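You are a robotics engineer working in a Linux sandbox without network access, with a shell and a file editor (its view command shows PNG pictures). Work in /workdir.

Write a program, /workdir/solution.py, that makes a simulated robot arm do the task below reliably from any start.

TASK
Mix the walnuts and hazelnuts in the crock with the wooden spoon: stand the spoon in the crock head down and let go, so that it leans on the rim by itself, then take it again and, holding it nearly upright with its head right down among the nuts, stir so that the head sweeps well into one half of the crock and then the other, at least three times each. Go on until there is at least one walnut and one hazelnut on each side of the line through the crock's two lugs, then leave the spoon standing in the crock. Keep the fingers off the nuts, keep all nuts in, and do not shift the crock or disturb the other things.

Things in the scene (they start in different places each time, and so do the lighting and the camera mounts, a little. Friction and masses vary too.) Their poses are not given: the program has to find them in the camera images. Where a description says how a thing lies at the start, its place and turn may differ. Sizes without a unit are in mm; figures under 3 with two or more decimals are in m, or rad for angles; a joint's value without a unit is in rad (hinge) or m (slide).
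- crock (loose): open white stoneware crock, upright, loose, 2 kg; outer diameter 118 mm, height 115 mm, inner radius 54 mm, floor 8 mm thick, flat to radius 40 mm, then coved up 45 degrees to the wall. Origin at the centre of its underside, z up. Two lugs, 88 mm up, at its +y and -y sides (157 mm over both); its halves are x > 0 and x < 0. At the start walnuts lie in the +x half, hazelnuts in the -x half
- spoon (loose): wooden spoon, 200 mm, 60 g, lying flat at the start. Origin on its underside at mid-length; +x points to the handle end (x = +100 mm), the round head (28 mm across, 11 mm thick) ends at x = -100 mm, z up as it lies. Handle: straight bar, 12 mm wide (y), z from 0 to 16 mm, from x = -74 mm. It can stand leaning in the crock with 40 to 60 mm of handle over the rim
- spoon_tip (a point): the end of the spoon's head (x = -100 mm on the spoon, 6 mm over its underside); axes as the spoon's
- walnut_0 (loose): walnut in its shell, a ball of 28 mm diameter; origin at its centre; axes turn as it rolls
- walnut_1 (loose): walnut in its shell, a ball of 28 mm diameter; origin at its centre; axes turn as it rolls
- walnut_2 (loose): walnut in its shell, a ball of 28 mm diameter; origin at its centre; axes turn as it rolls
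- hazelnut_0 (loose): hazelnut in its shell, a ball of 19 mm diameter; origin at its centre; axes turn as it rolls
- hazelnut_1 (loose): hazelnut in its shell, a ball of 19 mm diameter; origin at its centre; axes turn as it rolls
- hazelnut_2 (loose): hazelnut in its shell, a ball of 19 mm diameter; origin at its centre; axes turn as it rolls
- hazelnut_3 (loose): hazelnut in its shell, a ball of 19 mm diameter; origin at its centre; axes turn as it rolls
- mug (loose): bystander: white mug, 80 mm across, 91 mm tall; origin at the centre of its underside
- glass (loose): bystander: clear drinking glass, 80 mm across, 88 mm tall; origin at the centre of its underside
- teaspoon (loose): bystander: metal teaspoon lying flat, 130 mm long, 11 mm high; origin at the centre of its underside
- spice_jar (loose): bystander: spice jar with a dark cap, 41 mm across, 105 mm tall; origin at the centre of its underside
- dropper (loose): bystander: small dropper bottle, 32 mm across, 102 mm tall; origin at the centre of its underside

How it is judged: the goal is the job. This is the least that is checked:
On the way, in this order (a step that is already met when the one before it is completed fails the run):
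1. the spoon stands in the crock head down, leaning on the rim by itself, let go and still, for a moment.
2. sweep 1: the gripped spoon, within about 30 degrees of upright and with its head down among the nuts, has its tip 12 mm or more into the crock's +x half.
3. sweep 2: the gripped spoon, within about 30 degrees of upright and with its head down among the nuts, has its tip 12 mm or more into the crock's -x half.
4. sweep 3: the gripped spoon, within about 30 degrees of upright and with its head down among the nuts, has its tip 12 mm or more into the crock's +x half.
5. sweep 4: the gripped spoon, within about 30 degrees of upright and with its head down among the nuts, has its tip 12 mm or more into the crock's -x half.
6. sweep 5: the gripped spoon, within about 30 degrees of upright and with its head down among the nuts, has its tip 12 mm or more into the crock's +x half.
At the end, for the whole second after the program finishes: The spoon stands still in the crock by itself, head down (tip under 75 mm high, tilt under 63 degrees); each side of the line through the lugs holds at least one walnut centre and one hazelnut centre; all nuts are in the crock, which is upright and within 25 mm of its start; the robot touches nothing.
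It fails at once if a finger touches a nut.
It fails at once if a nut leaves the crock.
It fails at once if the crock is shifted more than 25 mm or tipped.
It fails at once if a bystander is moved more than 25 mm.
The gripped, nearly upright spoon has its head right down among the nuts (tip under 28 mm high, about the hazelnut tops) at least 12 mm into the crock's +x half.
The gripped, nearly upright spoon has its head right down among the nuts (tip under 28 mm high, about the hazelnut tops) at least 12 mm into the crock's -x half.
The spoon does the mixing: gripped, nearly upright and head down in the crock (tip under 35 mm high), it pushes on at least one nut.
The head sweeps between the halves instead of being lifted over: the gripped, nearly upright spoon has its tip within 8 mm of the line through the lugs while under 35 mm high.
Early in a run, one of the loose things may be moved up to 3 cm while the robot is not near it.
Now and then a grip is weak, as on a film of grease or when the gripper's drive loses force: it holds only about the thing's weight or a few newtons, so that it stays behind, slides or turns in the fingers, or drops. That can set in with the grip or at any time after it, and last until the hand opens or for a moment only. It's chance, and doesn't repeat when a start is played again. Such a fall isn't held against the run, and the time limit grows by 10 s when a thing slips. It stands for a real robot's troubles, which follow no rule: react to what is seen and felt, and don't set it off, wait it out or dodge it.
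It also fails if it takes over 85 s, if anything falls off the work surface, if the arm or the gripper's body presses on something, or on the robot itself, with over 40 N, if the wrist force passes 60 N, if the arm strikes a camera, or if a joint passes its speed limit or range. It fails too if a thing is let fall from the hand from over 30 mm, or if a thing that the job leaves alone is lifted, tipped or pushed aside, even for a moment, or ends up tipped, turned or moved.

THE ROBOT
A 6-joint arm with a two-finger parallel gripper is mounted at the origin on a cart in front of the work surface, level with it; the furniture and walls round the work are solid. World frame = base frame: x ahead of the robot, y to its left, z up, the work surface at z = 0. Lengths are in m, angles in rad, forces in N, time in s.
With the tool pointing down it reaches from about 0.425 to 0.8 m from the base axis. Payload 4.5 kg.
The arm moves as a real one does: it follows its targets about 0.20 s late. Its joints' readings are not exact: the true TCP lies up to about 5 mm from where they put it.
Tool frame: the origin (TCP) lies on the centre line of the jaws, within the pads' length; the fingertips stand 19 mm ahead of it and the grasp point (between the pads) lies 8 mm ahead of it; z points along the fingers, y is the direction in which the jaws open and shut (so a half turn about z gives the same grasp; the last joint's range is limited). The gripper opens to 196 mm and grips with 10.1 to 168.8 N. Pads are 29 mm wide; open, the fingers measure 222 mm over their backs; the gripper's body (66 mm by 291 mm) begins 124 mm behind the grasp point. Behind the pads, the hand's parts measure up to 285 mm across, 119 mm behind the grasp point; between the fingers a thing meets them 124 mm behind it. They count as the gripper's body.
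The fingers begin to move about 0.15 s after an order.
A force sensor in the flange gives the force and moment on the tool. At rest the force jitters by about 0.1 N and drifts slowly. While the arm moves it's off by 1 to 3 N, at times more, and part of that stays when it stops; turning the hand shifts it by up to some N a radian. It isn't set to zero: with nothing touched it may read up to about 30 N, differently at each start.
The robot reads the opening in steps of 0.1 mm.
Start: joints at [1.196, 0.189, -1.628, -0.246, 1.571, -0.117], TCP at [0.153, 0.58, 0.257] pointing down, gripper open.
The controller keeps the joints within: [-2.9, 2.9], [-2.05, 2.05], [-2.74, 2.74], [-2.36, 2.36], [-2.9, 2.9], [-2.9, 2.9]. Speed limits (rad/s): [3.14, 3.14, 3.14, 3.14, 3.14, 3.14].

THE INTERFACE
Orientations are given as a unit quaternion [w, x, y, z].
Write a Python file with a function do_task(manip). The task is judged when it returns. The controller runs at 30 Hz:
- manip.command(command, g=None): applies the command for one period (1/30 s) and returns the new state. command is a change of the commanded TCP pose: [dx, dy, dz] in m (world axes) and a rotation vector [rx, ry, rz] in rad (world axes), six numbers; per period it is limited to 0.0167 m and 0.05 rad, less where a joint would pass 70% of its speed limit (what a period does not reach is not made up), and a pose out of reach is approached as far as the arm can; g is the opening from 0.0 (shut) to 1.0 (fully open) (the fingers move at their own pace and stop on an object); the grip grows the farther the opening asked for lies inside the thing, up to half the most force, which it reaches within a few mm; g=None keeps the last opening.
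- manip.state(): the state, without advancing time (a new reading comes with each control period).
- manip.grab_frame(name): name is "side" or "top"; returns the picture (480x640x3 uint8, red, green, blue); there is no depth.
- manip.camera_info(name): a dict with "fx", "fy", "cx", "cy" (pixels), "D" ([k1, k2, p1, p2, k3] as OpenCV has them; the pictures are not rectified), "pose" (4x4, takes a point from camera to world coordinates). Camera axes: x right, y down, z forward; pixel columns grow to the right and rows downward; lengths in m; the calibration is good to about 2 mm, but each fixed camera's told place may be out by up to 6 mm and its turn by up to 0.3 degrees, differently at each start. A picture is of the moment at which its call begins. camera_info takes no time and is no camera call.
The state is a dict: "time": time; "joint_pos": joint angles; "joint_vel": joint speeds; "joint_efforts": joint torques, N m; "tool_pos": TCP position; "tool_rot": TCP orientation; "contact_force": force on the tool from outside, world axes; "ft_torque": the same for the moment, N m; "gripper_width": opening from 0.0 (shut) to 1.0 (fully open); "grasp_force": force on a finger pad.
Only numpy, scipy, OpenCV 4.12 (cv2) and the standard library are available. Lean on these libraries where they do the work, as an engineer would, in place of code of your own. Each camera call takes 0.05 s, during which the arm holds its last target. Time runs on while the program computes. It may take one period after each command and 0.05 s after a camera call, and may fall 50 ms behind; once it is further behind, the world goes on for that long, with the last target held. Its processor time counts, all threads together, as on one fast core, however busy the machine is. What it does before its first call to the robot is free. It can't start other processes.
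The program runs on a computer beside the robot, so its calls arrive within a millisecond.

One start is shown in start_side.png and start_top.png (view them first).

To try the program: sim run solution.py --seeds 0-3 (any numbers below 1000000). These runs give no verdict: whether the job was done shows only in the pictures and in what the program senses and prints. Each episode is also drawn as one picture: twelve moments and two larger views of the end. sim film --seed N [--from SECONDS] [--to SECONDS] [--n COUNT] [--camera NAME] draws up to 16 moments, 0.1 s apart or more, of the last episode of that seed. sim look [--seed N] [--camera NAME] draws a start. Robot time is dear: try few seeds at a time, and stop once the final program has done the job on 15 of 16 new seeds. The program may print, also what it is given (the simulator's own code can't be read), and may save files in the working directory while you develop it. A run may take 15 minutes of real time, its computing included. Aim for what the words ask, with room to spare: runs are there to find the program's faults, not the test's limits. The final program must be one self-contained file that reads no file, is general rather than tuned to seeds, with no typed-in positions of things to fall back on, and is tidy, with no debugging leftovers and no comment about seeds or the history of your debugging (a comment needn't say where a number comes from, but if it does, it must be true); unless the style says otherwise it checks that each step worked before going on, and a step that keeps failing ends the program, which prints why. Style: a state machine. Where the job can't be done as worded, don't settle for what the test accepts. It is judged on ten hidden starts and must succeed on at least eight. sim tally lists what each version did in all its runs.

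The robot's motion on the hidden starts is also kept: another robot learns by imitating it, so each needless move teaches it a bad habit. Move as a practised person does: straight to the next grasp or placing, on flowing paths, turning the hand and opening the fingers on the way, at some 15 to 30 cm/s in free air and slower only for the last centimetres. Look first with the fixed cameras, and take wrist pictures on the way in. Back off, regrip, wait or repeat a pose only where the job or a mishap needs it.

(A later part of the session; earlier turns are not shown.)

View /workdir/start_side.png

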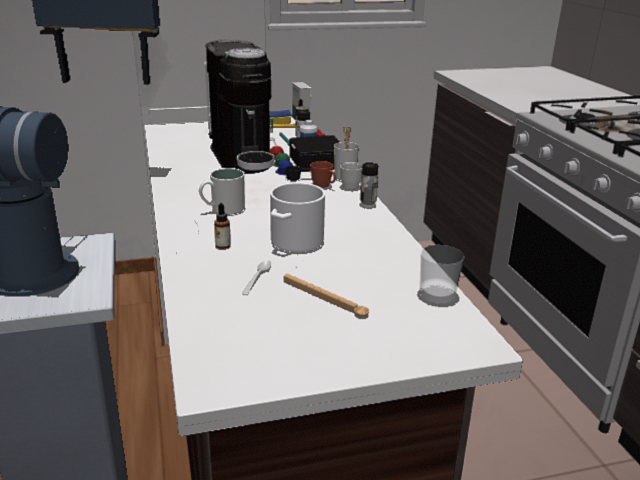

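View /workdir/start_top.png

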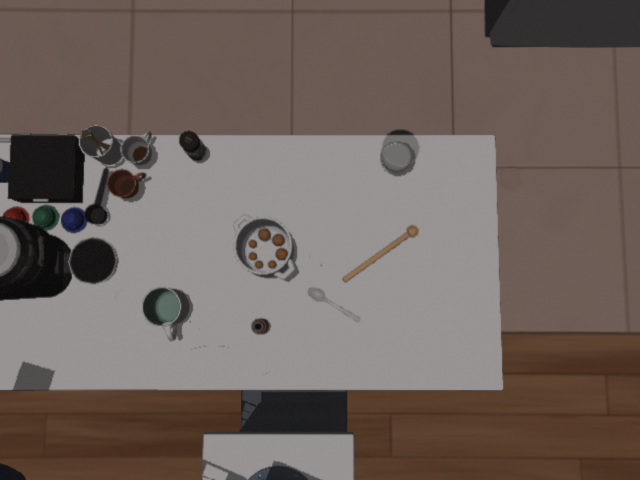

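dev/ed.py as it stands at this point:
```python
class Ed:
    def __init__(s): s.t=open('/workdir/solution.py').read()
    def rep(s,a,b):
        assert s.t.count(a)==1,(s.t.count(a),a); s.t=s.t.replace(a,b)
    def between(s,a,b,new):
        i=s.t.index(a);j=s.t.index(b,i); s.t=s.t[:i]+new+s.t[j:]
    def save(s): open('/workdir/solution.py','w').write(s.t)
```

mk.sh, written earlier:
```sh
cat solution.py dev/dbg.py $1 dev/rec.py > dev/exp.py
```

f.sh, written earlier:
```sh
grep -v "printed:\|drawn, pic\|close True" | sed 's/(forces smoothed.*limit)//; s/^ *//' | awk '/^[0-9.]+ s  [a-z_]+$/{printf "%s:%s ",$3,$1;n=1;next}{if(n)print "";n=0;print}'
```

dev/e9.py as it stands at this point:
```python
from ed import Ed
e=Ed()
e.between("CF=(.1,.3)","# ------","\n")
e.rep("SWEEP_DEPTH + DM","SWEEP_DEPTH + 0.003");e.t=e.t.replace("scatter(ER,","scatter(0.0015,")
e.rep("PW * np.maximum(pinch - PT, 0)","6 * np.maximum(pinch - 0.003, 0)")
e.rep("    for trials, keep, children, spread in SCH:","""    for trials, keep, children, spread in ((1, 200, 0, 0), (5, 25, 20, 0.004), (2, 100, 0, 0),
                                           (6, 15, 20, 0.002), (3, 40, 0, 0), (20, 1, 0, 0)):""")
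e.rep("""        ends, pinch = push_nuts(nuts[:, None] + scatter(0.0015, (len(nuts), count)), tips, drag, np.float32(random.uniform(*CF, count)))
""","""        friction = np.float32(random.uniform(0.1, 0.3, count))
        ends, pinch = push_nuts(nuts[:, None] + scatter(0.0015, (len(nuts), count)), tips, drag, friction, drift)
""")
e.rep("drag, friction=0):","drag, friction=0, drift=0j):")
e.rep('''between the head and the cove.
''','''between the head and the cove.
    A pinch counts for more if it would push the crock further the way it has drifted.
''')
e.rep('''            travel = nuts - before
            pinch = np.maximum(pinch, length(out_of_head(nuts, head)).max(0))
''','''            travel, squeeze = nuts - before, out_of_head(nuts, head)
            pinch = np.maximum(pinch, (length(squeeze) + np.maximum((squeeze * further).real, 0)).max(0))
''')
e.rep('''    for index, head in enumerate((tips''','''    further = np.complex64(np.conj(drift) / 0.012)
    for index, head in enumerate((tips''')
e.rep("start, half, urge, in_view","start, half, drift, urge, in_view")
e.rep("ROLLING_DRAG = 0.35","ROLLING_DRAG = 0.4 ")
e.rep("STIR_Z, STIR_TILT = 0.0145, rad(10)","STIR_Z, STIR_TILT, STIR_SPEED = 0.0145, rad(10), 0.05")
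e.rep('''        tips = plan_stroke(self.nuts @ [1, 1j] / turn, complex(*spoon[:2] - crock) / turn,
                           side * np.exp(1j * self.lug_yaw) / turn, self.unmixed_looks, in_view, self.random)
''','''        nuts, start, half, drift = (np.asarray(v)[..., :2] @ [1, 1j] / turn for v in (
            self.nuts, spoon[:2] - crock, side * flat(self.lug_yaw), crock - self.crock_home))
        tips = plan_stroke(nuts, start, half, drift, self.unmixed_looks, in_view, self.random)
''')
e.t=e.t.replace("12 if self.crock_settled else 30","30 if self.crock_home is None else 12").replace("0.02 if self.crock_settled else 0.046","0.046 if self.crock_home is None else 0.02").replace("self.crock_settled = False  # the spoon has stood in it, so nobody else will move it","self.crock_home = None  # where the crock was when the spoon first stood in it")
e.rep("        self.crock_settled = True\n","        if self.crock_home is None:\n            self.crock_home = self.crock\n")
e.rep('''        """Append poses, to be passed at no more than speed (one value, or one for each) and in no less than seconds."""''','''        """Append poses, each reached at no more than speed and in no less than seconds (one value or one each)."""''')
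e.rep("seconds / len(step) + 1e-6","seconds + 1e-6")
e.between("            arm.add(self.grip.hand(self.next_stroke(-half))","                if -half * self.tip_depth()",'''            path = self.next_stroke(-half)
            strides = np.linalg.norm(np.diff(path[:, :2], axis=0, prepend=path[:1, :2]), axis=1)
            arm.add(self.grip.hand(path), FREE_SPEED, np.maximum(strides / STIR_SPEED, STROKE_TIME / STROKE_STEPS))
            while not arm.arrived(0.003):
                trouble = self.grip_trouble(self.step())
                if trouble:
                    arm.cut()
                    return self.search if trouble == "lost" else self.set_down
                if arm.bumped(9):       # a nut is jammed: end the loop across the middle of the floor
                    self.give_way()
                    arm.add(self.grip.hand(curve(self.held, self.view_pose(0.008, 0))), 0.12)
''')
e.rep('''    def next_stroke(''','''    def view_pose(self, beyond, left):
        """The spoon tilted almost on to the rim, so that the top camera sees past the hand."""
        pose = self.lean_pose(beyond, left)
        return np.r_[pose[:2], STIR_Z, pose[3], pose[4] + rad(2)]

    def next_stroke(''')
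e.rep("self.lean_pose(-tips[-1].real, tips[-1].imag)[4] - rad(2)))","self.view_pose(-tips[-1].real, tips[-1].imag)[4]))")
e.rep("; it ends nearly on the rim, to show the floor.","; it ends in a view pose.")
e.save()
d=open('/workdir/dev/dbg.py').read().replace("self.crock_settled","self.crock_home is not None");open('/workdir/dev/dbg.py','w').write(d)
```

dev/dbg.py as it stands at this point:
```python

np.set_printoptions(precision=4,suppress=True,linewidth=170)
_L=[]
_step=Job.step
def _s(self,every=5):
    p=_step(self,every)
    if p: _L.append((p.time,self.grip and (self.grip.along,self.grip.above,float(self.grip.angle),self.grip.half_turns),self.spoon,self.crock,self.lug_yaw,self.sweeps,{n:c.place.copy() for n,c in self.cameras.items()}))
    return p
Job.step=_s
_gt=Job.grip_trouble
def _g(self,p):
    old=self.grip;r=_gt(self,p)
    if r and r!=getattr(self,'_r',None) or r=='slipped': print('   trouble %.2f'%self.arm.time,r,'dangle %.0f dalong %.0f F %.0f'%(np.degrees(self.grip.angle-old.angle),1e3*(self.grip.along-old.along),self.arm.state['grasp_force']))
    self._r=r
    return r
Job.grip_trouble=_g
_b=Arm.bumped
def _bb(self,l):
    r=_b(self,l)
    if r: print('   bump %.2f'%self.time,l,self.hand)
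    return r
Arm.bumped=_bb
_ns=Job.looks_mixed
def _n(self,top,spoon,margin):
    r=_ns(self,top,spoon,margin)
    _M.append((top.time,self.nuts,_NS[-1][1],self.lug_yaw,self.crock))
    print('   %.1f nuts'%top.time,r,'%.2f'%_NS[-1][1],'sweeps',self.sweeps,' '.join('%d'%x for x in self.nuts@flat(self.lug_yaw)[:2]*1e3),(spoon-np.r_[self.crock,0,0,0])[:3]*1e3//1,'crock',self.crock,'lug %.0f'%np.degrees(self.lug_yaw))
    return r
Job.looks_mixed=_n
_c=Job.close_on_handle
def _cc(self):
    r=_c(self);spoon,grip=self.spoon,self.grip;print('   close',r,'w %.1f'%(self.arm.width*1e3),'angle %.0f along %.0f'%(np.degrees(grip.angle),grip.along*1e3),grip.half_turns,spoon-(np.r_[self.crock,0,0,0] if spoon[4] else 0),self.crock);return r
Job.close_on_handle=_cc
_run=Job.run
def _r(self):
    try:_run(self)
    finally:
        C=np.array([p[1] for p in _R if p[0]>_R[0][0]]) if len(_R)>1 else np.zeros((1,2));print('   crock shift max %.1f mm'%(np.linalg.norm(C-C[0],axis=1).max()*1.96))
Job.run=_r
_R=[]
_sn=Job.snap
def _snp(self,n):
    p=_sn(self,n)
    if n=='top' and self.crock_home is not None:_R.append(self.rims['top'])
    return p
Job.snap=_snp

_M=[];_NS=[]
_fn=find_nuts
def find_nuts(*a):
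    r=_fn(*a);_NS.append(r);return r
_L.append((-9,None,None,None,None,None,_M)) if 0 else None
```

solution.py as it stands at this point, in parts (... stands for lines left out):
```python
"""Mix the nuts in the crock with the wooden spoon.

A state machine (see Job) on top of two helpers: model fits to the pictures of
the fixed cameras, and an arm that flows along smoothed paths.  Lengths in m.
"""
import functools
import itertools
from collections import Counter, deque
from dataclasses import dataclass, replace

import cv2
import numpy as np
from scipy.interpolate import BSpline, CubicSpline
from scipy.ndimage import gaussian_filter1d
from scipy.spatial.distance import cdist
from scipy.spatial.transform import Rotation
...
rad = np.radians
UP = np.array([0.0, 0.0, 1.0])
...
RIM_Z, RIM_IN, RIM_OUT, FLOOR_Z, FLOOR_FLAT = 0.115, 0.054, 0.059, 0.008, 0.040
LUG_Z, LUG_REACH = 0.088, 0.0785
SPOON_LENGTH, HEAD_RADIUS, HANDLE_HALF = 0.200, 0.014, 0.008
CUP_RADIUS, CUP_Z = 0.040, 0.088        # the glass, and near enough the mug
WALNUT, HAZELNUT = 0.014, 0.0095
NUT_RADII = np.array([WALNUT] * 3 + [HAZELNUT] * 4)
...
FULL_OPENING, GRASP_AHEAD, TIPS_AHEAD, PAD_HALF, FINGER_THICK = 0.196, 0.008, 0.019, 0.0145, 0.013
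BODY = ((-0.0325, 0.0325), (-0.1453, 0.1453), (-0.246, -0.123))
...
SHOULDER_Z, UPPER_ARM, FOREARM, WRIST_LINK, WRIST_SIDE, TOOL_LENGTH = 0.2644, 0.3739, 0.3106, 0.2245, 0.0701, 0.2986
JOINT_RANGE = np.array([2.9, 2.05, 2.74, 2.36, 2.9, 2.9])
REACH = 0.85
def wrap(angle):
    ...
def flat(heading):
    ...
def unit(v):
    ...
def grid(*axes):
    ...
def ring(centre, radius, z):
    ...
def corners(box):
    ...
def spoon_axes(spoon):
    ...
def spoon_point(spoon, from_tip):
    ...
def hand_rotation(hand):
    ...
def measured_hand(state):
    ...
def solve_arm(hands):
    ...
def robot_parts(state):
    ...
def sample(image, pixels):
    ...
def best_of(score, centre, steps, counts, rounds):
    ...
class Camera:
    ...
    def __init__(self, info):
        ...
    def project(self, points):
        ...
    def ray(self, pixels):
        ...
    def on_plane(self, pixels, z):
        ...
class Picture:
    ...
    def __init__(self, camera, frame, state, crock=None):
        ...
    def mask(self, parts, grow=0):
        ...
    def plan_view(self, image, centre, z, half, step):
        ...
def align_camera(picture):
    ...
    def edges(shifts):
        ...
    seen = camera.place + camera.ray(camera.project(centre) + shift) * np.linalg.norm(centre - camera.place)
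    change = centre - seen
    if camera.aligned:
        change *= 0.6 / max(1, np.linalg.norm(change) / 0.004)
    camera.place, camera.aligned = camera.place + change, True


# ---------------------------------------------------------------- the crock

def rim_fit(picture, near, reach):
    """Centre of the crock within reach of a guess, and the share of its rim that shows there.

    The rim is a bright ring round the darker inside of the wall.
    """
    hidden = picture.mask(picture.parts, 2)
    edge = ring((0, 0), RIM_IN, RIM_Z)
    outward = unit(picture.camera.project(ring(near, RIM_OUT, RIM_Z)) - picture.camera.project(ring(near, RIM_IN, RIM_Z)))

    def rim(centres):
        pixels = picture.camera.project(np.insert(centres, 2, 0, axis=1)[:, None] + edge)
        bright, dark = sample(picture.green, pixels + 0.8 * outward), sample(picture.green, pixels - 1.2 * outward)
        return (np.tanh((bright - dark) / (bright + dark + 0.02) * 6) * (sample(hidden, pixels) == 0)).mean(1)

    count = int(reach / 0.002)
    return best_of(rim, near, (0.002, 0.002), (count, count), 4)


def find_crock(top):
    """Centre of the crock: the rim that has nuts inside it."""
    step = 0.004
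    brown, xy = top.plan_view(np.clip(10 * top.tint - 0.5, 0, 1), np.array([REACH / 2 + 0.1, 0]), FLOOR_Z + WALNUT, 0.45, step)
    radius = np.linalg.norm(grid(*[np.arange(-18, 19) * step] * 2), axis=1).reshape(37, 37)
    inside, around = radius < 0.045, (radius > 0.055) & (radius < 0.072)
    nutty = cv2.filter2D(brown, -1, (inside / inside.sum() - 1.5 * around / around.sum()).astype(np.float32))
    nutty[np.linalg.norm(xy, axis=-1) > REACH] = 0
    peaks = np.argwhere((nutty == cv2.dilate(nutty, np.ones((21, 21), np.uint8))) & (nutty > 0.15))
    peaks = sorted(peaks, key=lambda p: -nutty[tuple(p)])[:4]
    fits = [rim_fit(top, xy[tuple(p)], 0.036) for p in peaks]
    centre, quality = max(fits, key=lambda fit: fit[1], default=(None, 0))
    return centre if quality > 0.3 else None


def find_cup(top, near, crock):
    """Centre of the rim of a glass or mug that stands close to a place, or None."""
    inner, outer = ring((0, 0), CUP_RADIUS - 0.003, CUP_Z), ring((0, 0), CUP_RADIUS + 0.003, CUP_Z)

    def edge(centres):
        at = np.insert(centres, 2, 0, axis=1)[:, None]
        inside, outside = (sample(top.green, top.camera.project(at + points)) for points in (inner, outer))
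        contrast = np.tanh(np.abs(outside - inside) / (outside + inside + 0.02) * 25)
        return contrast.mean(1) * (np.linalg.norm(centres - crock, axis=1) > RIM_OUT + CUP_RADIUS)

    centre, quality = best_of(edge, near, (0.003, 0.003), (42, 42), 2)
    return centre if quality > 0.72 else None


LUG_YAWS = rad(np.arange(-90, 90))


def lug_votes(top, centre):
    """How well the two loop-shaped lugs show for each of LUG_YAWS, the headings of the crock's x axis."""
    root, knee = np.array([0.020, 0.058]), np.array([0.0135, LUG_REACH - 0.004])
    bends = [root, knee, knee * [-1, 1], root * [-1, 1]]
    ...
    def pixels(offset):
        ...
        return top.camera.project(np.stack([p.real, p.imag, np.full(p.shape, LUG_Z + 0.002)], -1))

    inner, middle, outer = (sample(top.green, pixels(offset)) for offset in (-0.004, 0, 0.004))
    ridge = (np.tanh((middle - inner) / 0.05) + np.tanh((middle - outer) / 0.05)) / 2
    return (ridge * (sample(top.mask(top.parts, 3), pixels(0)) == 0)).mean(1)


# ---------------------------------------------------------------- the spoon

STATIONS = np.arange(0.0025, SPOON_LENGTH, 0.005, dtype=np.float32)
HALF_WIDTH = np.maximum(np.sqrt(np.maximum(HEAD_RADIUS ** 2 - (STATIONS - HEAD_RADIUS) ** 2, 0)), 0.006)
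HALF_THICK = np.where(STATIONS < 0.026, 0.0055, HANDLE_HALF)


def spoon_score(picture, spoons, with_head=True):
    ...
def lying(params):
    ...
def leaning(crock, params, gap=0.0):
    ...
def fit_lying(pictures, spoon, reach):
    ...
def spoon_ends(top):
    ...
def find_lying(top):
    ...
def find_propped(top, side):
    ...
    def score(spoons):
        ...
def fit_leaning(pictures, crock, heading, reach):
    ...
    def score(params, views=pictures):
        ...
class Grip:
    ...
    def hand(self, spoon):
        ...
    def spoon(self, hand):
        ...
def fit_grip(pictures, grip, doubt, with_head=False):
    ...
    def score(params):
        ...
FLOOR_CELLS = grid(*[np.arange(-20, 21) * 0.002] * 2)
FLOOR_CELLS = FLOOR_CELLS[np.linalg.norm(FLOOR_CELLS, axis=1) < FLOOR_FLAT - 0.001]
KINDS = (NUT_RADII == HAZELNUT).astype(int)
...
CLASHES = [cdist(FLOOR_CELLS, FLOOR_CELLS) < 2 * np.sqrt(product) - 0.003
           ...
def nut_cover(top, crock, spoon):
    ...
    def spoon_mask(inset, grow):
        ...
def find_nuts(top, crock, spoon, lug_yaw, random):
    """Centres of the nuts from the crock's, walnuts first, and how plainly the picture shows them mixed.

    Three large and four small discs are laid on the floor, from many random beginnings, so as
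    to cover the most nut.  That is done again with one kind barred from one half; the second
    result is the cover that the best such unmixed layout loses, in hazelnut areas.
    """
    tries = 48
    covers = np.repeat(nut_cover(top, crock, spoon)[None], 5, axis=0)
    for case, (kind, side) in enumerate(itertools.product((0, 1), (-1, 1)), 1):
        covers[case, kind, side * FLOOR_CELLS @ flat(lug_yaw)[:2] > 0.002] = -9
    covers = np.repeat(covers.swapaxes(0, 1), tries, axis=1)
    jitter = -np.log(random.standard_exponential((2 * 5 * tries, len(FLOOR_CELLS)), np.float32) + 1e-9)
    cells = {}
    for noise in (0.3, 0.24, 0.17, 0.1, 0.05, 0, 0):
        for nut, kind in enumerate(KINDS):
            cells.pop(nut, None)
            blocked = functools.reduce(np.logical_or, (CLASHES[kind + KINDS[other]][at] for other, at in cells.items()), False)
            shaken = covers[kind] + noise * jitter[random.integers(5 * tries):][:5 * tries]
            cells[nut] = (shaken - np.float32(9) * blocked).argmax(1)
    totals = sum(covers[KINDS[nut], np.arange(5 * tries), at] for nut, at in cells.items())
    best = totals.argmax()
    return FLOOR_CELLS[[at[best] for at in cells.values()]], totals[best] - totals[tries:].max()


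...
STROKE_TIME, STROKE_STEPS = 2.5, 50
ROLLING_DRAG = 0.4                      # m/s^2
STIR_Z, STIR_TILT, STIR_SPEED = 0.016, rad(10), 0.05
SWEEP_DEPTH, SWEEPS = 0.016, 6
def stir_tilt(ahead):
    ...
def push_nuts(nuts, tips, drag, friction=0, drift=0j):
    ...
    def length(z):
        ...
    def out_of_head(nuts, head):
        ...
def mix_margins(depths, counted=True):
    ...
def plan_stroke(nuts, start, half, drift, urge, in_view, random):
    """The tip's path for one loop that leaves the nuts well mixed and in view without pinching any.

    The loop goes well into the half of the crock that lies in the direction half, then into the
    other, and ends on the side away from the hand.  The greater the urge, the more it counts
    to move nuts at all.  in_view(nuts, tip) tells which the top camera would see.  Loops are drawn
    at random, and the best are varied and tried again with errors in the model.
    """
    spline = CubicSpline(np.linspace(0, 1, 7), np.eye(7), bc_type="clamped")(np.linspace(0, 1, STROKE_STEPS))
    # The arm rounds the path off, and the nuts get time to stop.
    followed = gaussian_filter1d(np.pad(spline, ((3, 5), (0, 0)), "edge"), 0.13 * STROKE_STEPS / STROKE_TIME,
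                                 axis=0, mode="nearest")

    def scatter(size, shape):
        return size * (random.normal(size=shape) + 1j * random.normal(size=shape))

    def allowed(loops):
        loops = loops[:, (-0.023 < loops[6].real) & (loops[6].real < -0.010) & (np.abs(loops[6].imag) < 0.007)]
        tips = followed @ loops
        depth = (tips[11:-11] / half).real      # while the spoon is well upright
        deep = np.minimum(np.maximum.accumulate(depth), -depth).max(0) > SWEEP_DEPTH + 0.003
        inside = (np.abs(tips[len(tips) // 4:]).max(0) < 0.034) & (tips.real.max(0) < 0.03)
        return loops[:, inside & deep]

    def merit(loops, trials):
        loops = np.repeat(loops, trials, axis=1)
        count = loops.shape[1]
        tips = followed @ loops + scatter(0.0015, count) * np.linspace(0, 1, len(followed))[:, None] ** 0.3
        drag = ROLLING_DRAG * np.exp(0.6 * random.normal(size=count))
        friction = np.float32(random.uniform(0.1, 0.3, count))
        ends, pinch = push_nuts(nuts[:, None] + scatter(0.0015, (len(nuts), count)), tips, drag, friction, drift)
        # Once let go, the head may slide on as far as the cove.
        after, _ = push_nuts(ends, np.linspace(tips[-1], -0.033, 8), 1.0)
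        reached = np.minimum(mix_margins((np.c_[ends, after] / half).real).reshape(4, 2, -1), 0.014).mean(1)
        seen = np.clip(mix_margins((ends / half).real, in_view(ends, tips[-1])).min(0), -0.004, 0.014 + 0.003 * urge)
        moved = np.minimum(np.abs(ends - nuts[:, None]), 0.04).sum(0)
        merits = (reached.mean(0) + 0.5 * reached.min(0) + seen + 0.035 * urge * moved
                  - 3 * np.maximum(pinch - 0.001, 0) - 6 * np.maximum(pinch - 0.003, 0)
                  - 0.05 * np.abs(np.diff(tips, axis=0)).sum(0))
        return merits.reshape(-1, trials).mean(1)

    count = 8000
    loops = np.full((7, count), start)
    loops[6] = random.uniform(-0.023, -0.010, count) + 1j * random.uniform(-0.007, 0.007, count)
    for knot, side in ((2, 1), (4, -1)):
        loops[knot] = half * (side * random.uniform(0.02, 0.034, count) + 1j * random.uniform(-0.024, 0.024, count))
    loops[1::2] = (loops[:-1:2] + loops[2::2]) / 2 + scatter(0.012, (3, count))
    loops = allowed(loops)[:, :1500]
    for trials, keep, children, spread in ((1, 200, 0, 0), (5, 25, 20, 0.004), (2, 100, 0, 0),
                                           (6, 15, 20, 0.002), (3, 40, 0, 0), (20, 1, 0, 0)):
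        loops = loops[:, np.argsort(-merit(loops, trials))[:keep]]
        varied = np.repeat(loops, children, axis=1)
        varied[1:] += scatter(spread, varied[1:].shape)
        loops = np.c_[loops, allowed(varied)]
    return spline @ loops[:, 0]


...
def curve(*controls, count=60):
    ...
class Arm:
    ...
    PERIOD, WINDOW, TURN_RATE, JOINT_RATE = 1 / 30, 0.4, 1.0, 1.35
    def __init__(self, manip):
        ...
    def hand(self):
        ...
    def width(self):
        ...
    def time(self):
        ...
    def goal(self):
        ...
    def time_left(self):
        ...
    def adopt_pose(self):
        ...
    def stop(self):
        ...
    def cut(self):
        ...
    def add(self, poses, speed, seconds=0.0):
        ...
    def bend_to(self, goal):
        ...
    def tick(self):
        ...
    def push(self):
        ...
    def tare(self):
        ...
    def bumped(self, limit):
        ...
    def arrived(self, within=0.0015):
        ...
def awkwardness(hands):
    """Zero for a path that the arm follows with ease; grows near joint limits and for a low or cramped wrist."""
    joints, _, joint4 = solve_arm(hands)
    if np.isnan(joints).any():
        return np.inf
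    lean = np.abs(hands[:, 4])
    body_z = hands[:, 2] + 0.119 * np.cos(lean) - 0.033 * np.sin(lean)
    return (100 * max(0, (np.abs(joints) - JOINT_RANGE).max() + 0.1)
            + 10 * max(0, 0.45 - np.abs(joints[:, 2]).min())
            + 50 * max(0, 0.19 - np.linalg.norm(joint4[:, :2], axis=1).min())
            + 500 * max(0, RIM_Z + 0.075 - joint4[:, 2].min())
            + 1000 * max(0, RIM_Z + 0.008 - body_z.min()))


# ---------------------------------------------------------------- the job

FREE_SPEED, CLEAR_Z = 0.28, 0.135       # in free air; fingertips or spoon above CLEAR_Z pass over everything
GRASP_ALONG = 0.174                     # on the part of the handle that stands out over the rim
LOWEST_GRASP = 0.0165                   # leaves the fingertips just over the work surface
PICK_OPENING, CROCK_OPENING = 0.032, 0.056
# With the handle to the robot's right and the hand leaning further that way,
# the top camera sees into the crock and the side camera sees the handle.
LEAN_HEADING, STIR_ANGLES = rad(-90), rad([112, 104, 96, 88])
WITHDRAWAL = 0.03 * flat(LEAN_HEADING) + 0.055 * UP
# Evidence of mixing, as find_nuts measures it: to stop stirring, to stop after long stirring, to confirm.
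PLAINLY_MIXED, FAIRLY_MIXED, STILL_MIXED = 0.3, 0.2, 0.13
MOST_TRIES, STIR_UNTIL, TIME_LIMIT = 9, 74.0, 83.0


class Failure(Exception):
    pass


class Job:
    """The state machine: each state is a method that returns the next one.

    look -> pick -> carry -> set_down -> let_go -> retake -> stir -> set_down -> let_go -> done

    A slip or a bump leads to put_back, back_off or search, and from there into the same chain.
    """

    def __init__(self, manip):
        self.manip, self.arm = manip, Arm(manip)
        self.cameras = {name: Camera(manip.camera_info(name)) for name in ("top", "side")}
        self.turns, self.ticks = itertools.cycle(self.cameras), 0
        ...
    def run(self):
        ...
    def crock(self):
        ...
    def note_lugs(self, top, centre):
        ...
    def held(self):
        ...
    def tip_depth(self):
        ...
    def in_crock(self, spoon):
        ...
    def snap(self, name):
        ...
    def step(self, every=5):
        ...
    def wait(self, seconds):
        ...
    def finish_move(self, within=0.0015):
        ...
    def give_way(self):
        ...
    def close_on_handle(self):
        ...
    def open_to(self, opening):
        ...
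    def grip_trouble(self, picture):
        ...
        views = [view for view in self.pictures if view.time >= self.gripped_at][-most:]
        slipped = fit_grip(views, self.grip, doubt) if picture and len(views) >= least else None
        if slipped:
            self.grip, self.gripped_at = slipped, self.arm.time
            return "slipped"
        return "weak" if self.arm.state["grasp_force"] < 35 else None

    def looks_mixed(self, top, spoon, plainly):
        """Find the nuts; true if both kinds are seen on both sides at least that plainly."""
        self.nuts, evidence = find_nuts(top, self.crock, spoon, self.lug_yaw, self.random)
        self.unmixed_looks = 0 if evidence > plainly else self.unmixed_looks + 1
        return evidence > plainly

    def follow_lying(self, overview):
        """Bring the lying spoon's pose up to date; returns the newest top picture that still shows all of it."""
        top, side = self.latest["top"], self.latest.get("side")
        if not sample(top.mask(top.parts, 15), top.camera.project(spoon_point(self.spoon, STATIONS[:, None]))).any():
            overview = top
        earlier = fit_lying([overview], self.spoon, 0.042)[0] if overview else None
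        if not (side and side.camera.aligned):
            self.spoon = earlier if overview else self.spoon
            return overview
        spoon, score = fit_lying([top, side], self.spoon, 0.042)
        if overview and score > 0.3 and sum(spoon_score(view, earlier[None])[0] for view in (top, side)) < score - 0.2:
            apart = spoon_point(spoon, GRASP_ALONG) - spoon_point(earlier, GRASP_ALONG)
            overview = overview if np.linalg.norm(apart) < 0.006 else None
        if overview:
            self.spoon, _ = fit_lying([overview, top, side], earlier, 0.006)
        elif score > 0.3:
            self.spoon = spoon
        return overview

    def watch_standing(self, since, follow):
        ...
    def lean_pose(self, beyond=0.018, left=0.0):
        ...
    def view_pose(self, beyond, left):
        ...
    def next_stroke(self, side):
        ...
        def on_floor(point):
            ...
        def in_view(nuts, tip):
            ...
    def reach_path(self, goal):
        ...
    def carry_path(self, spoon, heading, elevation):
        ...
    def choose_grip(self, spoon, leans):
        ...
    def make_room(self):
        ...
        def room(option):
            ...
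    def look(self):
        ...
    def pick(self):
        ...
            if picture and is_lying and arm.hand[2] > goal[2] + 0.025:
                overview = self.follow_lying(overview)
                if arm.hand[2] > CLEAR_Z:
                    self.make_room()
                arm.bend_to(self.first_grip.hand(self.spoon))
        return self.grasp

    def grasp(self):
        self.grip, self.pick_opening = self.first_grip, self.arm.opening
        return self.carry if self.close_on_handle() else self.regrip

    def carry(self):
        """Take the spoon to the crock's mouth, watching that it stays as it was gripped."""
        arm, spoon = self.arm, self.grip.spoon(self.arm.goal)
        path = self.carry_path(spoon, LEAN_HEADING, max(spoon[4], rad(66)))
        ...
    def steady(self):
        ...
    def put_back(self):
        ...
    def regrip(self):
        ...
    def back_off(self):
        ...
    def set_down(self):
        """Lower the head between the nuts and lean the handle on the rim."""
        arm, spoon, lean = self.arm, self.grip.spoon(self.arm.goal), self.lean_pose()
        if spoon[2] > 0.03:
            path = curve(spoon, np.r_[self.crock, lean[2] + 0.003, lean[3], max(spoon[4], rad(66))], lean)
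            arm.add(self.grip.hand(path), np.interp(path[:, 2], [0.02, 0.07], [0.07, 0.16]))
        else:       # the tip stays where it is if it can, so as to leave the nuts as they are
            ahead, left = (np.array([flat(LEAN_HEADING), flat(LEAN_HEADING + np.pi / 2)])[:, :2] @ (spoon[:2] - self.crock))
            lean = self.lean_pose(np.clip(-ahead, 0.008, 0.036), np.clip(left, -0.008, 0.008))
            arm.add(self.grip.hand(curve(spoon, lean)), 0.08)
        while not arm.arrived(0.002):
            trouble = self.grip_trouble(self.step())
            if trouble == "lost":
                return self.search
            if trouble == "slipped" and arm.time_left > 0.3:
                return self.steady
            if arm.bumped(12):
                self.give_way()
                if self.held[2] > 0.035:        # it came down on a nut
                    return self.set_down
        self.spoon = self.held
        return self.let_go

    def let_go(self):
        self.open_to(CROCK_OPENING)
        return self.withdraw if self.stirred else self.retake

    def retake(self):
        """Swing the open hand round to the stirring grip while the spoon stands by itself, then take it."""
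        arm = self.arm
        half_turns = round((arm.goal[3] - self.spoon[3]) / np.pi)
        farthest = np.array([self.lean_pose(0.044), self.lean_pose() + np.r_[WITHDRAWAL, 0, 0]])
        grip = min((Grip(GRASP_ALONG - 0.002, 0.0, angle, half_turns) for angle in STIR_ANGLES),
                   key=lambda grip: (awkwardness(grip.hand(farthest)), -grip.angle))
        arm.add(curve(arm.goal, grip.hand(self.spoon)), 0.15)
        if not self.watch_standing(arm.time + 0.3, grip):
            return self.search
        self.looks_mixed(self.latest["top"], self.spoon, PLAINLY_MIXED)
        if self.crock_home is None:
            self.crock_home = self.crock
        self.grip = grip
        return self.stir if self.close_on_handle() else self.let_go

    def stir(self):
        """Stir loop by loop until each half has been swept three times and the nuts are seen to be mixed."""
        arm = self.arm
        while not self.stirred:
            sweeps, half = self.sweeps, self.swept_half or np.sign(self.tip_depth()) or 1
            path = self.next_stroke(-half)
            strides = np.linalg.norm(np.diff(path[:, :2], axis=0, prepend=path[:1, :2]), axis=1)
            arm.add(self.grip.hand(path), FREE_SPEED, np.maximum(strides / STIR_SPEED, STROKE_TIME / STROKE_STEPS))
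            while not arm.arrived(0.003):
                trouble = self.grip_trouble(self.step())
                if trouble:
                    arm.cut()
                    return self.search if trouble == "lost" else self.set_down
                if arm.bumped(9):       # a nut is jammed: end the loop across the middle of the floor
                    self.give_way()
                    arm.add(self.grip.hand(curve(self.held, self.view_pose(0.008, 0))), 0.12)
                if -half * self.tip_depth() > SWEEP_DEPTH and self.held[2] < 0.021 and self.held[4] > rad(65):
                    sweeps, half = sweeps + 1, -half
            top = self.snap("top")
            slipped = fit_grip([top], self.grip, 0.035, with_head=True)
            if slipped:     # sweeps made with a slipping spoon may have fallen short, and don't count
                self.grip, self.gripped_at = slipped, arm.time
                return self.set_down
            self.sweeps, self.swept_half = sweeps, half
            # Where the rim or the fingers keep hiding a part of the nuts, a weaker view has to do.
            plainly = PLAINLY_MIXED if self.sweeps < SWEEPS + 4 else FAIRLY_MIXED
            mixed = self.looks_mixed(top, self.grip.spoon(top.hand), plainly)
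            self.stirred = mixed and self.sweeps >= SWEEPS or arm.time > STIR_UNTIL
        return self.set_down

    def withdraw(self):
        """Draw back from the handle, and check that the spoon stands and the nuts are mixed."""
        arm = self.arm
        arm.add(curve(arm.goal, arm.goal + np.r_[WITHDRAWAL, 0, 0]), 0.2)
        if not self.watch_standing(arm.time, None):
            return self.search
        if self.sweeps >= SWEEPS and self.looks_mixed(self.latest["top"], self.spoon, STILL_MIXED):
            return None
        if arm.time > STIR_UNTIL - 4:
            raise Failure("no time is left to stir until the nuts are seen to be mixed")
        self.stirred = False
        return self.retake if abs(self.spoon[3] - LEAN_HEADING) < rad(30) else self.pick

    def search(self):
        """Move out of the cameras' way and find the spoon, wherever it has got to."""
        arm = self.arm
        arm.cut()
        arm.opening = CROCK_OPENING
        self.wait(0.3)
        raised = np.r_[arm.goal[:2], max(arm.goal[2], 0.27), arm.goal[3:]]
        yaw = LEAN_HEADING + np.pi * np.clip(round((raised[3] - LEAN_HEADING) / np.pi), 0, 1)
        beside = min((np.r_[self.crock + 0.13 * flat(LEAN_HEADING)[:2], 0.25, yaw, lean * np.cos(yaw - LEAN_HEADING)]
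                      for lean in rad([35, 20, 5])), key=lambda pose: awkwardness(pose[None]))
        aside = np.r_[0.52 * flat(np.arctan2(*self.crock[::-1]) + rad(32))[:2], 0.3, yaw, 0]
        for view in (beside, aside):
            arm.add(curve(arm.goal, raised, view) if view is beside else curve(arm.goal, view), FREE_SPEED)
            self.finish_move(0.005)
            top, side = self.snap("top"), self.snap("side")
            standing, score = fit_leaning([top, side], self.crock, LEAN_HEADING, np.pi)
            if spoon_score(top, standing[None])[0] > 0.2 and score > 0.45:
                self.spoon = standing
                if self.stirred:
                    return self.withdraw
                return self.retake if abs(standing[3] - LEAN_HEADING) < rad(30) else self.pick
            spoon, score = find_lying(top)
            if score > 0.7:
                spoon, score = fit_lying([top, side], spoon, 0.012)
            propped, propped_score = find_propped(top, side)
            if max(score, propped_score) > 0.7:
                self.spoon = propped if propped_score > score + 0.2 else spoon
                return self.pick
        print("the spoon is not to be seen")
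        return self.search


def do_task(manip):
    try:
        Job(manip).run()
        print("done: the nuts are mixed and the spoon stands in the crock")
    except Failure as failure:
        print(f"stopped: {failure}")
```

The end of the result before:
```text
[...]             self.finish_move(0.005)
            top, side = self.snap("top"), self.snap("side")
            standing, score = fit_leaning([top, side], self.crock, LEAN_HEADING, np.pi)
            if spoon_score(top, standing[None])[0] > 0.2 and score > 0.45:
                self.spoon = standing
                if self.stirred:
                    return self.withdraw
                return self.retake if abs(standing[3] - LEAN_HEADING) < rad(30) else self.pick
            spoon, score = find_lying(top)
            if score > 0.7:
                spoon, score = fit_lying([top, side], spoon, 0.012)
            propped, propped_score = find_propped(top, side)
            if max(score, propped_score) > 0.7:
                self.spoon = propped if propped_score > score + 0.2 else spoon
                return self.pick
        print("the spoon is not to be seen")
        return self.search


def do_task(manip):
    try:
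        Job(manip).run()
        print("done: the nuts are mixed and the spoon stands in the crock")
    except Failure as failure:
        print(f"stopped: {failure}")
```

```bash
cd /workdir && cat > dev/e19.py <<'E'
from ed import Ed
e=Ed()
e.rep('''    outward = unit(picture.camera.project(ring(near, RIM_OUT, RIM_Z)) - picture.camera.project(ring(near, RIM_IN, RIM_Z)))
''','''    inner, outer = (picture.camera.project(ring(near, radius, RIM_Z)) for radius in (RIM_IN, RIM_OUT))
    outward = unit(outer - inner)
''')
e.rep('''    brown, xy = top.plan_view(np.clip(10 * top.tint - 0.5, 0, 1), np.array([REACH / 2 + 0.1, 0]), FLOOR_Z + WALNUT, 0.45, step)
''','''    tinted = np.clip(10 * top.tint - 0.5, 0, 1)
    brown, xy = top.plan_view(tinted, np.array([REACH / 2 + 0.1, 0]), FLOOR_Z + WALNUT, 0.45, step)
''')
e.rep('''            blocked = functools.reduce(np.logical_or, (CLASHES[kind + KINDS[other]][at] for other, at in cells.items()), False)
''','''            blocked = False
            for other, at in cells.items():
                blocked = blocked | CLASHES[kind + KINDS[other]][at]
''')
e.rep("import functools\n","")
e.rep('''    tries = 48
''','''    tries = 48      # for each of five cases: the free layout and the four unmixed ones
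''')
e.rep('''            ahead, left = (np.array([flat(LEAN_HEADING), flat(LEAN_HEADING + np.pi / 2)])[:, :2] @ (spoon[:2] - self.crock))
            lean = self.lean_pose(np.clip(-ahead, 0.008, 0.036), np.clip(left, -0.008, 0.008))
''','''            tip = complex(*spoon[:2] - self.crock) / np.exp(1j * LEAN_HEADING)
            lean = self.lean_pose(np.clip(-tip.real, 0.008, 0.036), np.clip(tip.imag, -0.008, 0.008))
''')
e.between("    def looks_mixed(","    def follow_lying",'''    def read_nuts(self, top, spoon):
        """Find the nuts; returns how plainly both kinds are seen on both sides of the line through the lugs."""
        self.nuts, evidence = find_nuts(top, self.crock, spoon, self.lug_yaw, self.random)
        self.unmixed_looks = 0 if evidence > PLAINLY_MIXED else self.unmixed_looks + 1
        return evidence

''')
e.rep('self.looks_mixed(self.latest["top"], self.spoon, PLAINLY_MIXED)','self.read_nuts(self.latest["top"], self.spoon)')
e.rep("mixed = self.looks_mixed(top, self.grip.spoon(top.hand), plainly)","mixed = self.read_nuts(top, self.grip.spoon(top.hand)) > plainly")
e.rep("self.stirred = mixed and self.sweeps >= SWEEPS or arm","self.stirred = (mixed and self.sweeps >= SWEEPS) or arm")
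e.rep('''        if self.sweeps >= SWEEPS and self.looks_mixed(self.latest["top"], self.spoon, STILL_MIXED):
            return None
''','''        if self.read_nuts(self.latest["top"], self.spoon) > STILL_MIXED and self.sweeps >= SWEEPS:
            return None
''')
e.rep('''        arm.opening = CROCK_OPENING
        self.wait(0.3)
''','''        arm.opening = max(arm.opening, PICK_OPENING)
        self.wait(0.3)
''')
e.rep('''        half_turns = round((arm.goal[3] - self.spoon[3]) / np.pi)
''','''        arm.opening, half_turns = CROCK_OPENING, round((arm.goal[3] - self.spoon[3]) / np.pi)
''')
e.rep('''    look -> pick -> carry -> set_down -> let_go -> retake -> stir -> set_down -> let_go -> done

    A slip or a bump leads to put_back, back_off or search, and from there into the same chain.
''','''    look -> pick -> grasp -> carry -> set_down -> let_go -> retake -> stir -> set_down -> let_go -> withdraw

    A slip or a bump leads to steady, put_back, regrip, back_off or search, and from there back into
    the chain.  A weak grip while stirring is renewed by standing the spoon and taking it again.
''')
e.rep('''    def grasp(self):
''','''    def grasp(self):
        """Shut the fingers on the handle, and feel that they have it."""
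''')
e.rep('''    def let_go(self):
''','''    def let_go(self):
        """Open the fingers; the next state checks that the spoon stands."""
''')
e.rep('''        # With''' if False else "# With the handle to the robot's right and the hand leaning further that way,\n# the top camera sees into the crock and the side camera sees the handle.\n",
"# With the handle to the robot's right and the hand leaning further that way (as far as the\n# arm's reach allows), the top camera sees into the crock and the side camera sees the handle.\n")
e.rep('''    for trials, keep, children, spread in ((1''','''    # Round by round: trials of each loop, loops kept, variations of each, and how far they vary.
    for trials, keep, children, spread in ((1''')
e.rep('''    try:
        Job(manip).run()
        print("done: the nuts are mixed and the spoon stands in the crock")
''','''    job = Job(manip)
    try:
        job.run()
        walnuts, hazelnuts = np.split(np.round(1000 * job.nuts @ flat(job.lug_yaw)[:2]).astype(int), [3])
        print(f"done after {job.sweeps} sweeps, with the crock {1000 * np.linalg.norm(job.crock - job.crock_home):.0f} mm "
              f"from its place; mm from the line through the lugs: walnuts {walnuts}, hazelnuts {hazelnuts}")
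''')
e.rep('''        print(f"done after {job.sweeps} sweeps, with the crock {1000 * np.linalg.norm(job.crock - job.crock_home):.0f} mm "
              f"from its place; mm from the line through the lugs: walnuts {walnuts}, hazelnuts {hazelnuts}")
''','''        print(f"done after {job.sweeps} sweeps; mm from the lugs' line: walnuts {walnuts}, hazelnuts {hazelnuts}")
''')
e.rep("def find_cup(","# ---------------------------------------------------------------- PLACEHOLDER\ndef find_cup(")
i=e.t.index("# ---------------------------------------------------------------- PLACEHOLDER");j=e.t.index("LUG_YAWS = rad(")
cup=e.t[i:j].split("\n",1)[1];e.t=e.t[:i]+e.t[j:]
e.rep("# ---------------------------------------------------------------- the spoon\n",cup+"# ---------------------------------------------------------------- the spoon\n")
e.rep("-- the crock\n","-- the crock and the cups\n")
e.save()
d=open('/workdir/dev/dbg.py').read()
d=d.replace("Job.looks_mixed","Job.read_nuts").replace("def _n(self,top,spoon,margin)","def _n(self,top,spoon)").replace("_ns(self,top,spoon,margin)","_ns(self,top,spoon)").replace("top.time,r,'%.2f'","top.time,r>.3,'%.2f'")
open('/workdir/dev/dbg.py','w').write(d)
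E
cd dev; python3 e19.py; cd ..; awk 'length>120{print FNR": "length}' solution.py
cat > dev/i3.py <<'E'
LEAN_HEADING=rad(H0)
_rt=Job.retake
def retake(self):
    global LEAN_HEADING
    if LEAN_HEADING!=rad(-90):
        LEAN_HEADING=rad(-90);return self.search
    return _rt(self)
Job.retake=retake
E
rm -f data/fr_* data/run_* data/dbg_* data/nut_*; for a in "27 -170" "28 60"; do set -- $a; (echo H0=$2; cat dev/i3.py) > dev/i2.py; sh mk.sh dev/i2.py; sim run dev/exp.py --seeds $1 | sh dev/f.sh| grep -v "nuts [TF]"; done; sh mk.sh;  sim run dev/exp.py --seeds 21 | sh dev/f.sh
```

```text
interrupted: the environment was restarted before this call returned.
```

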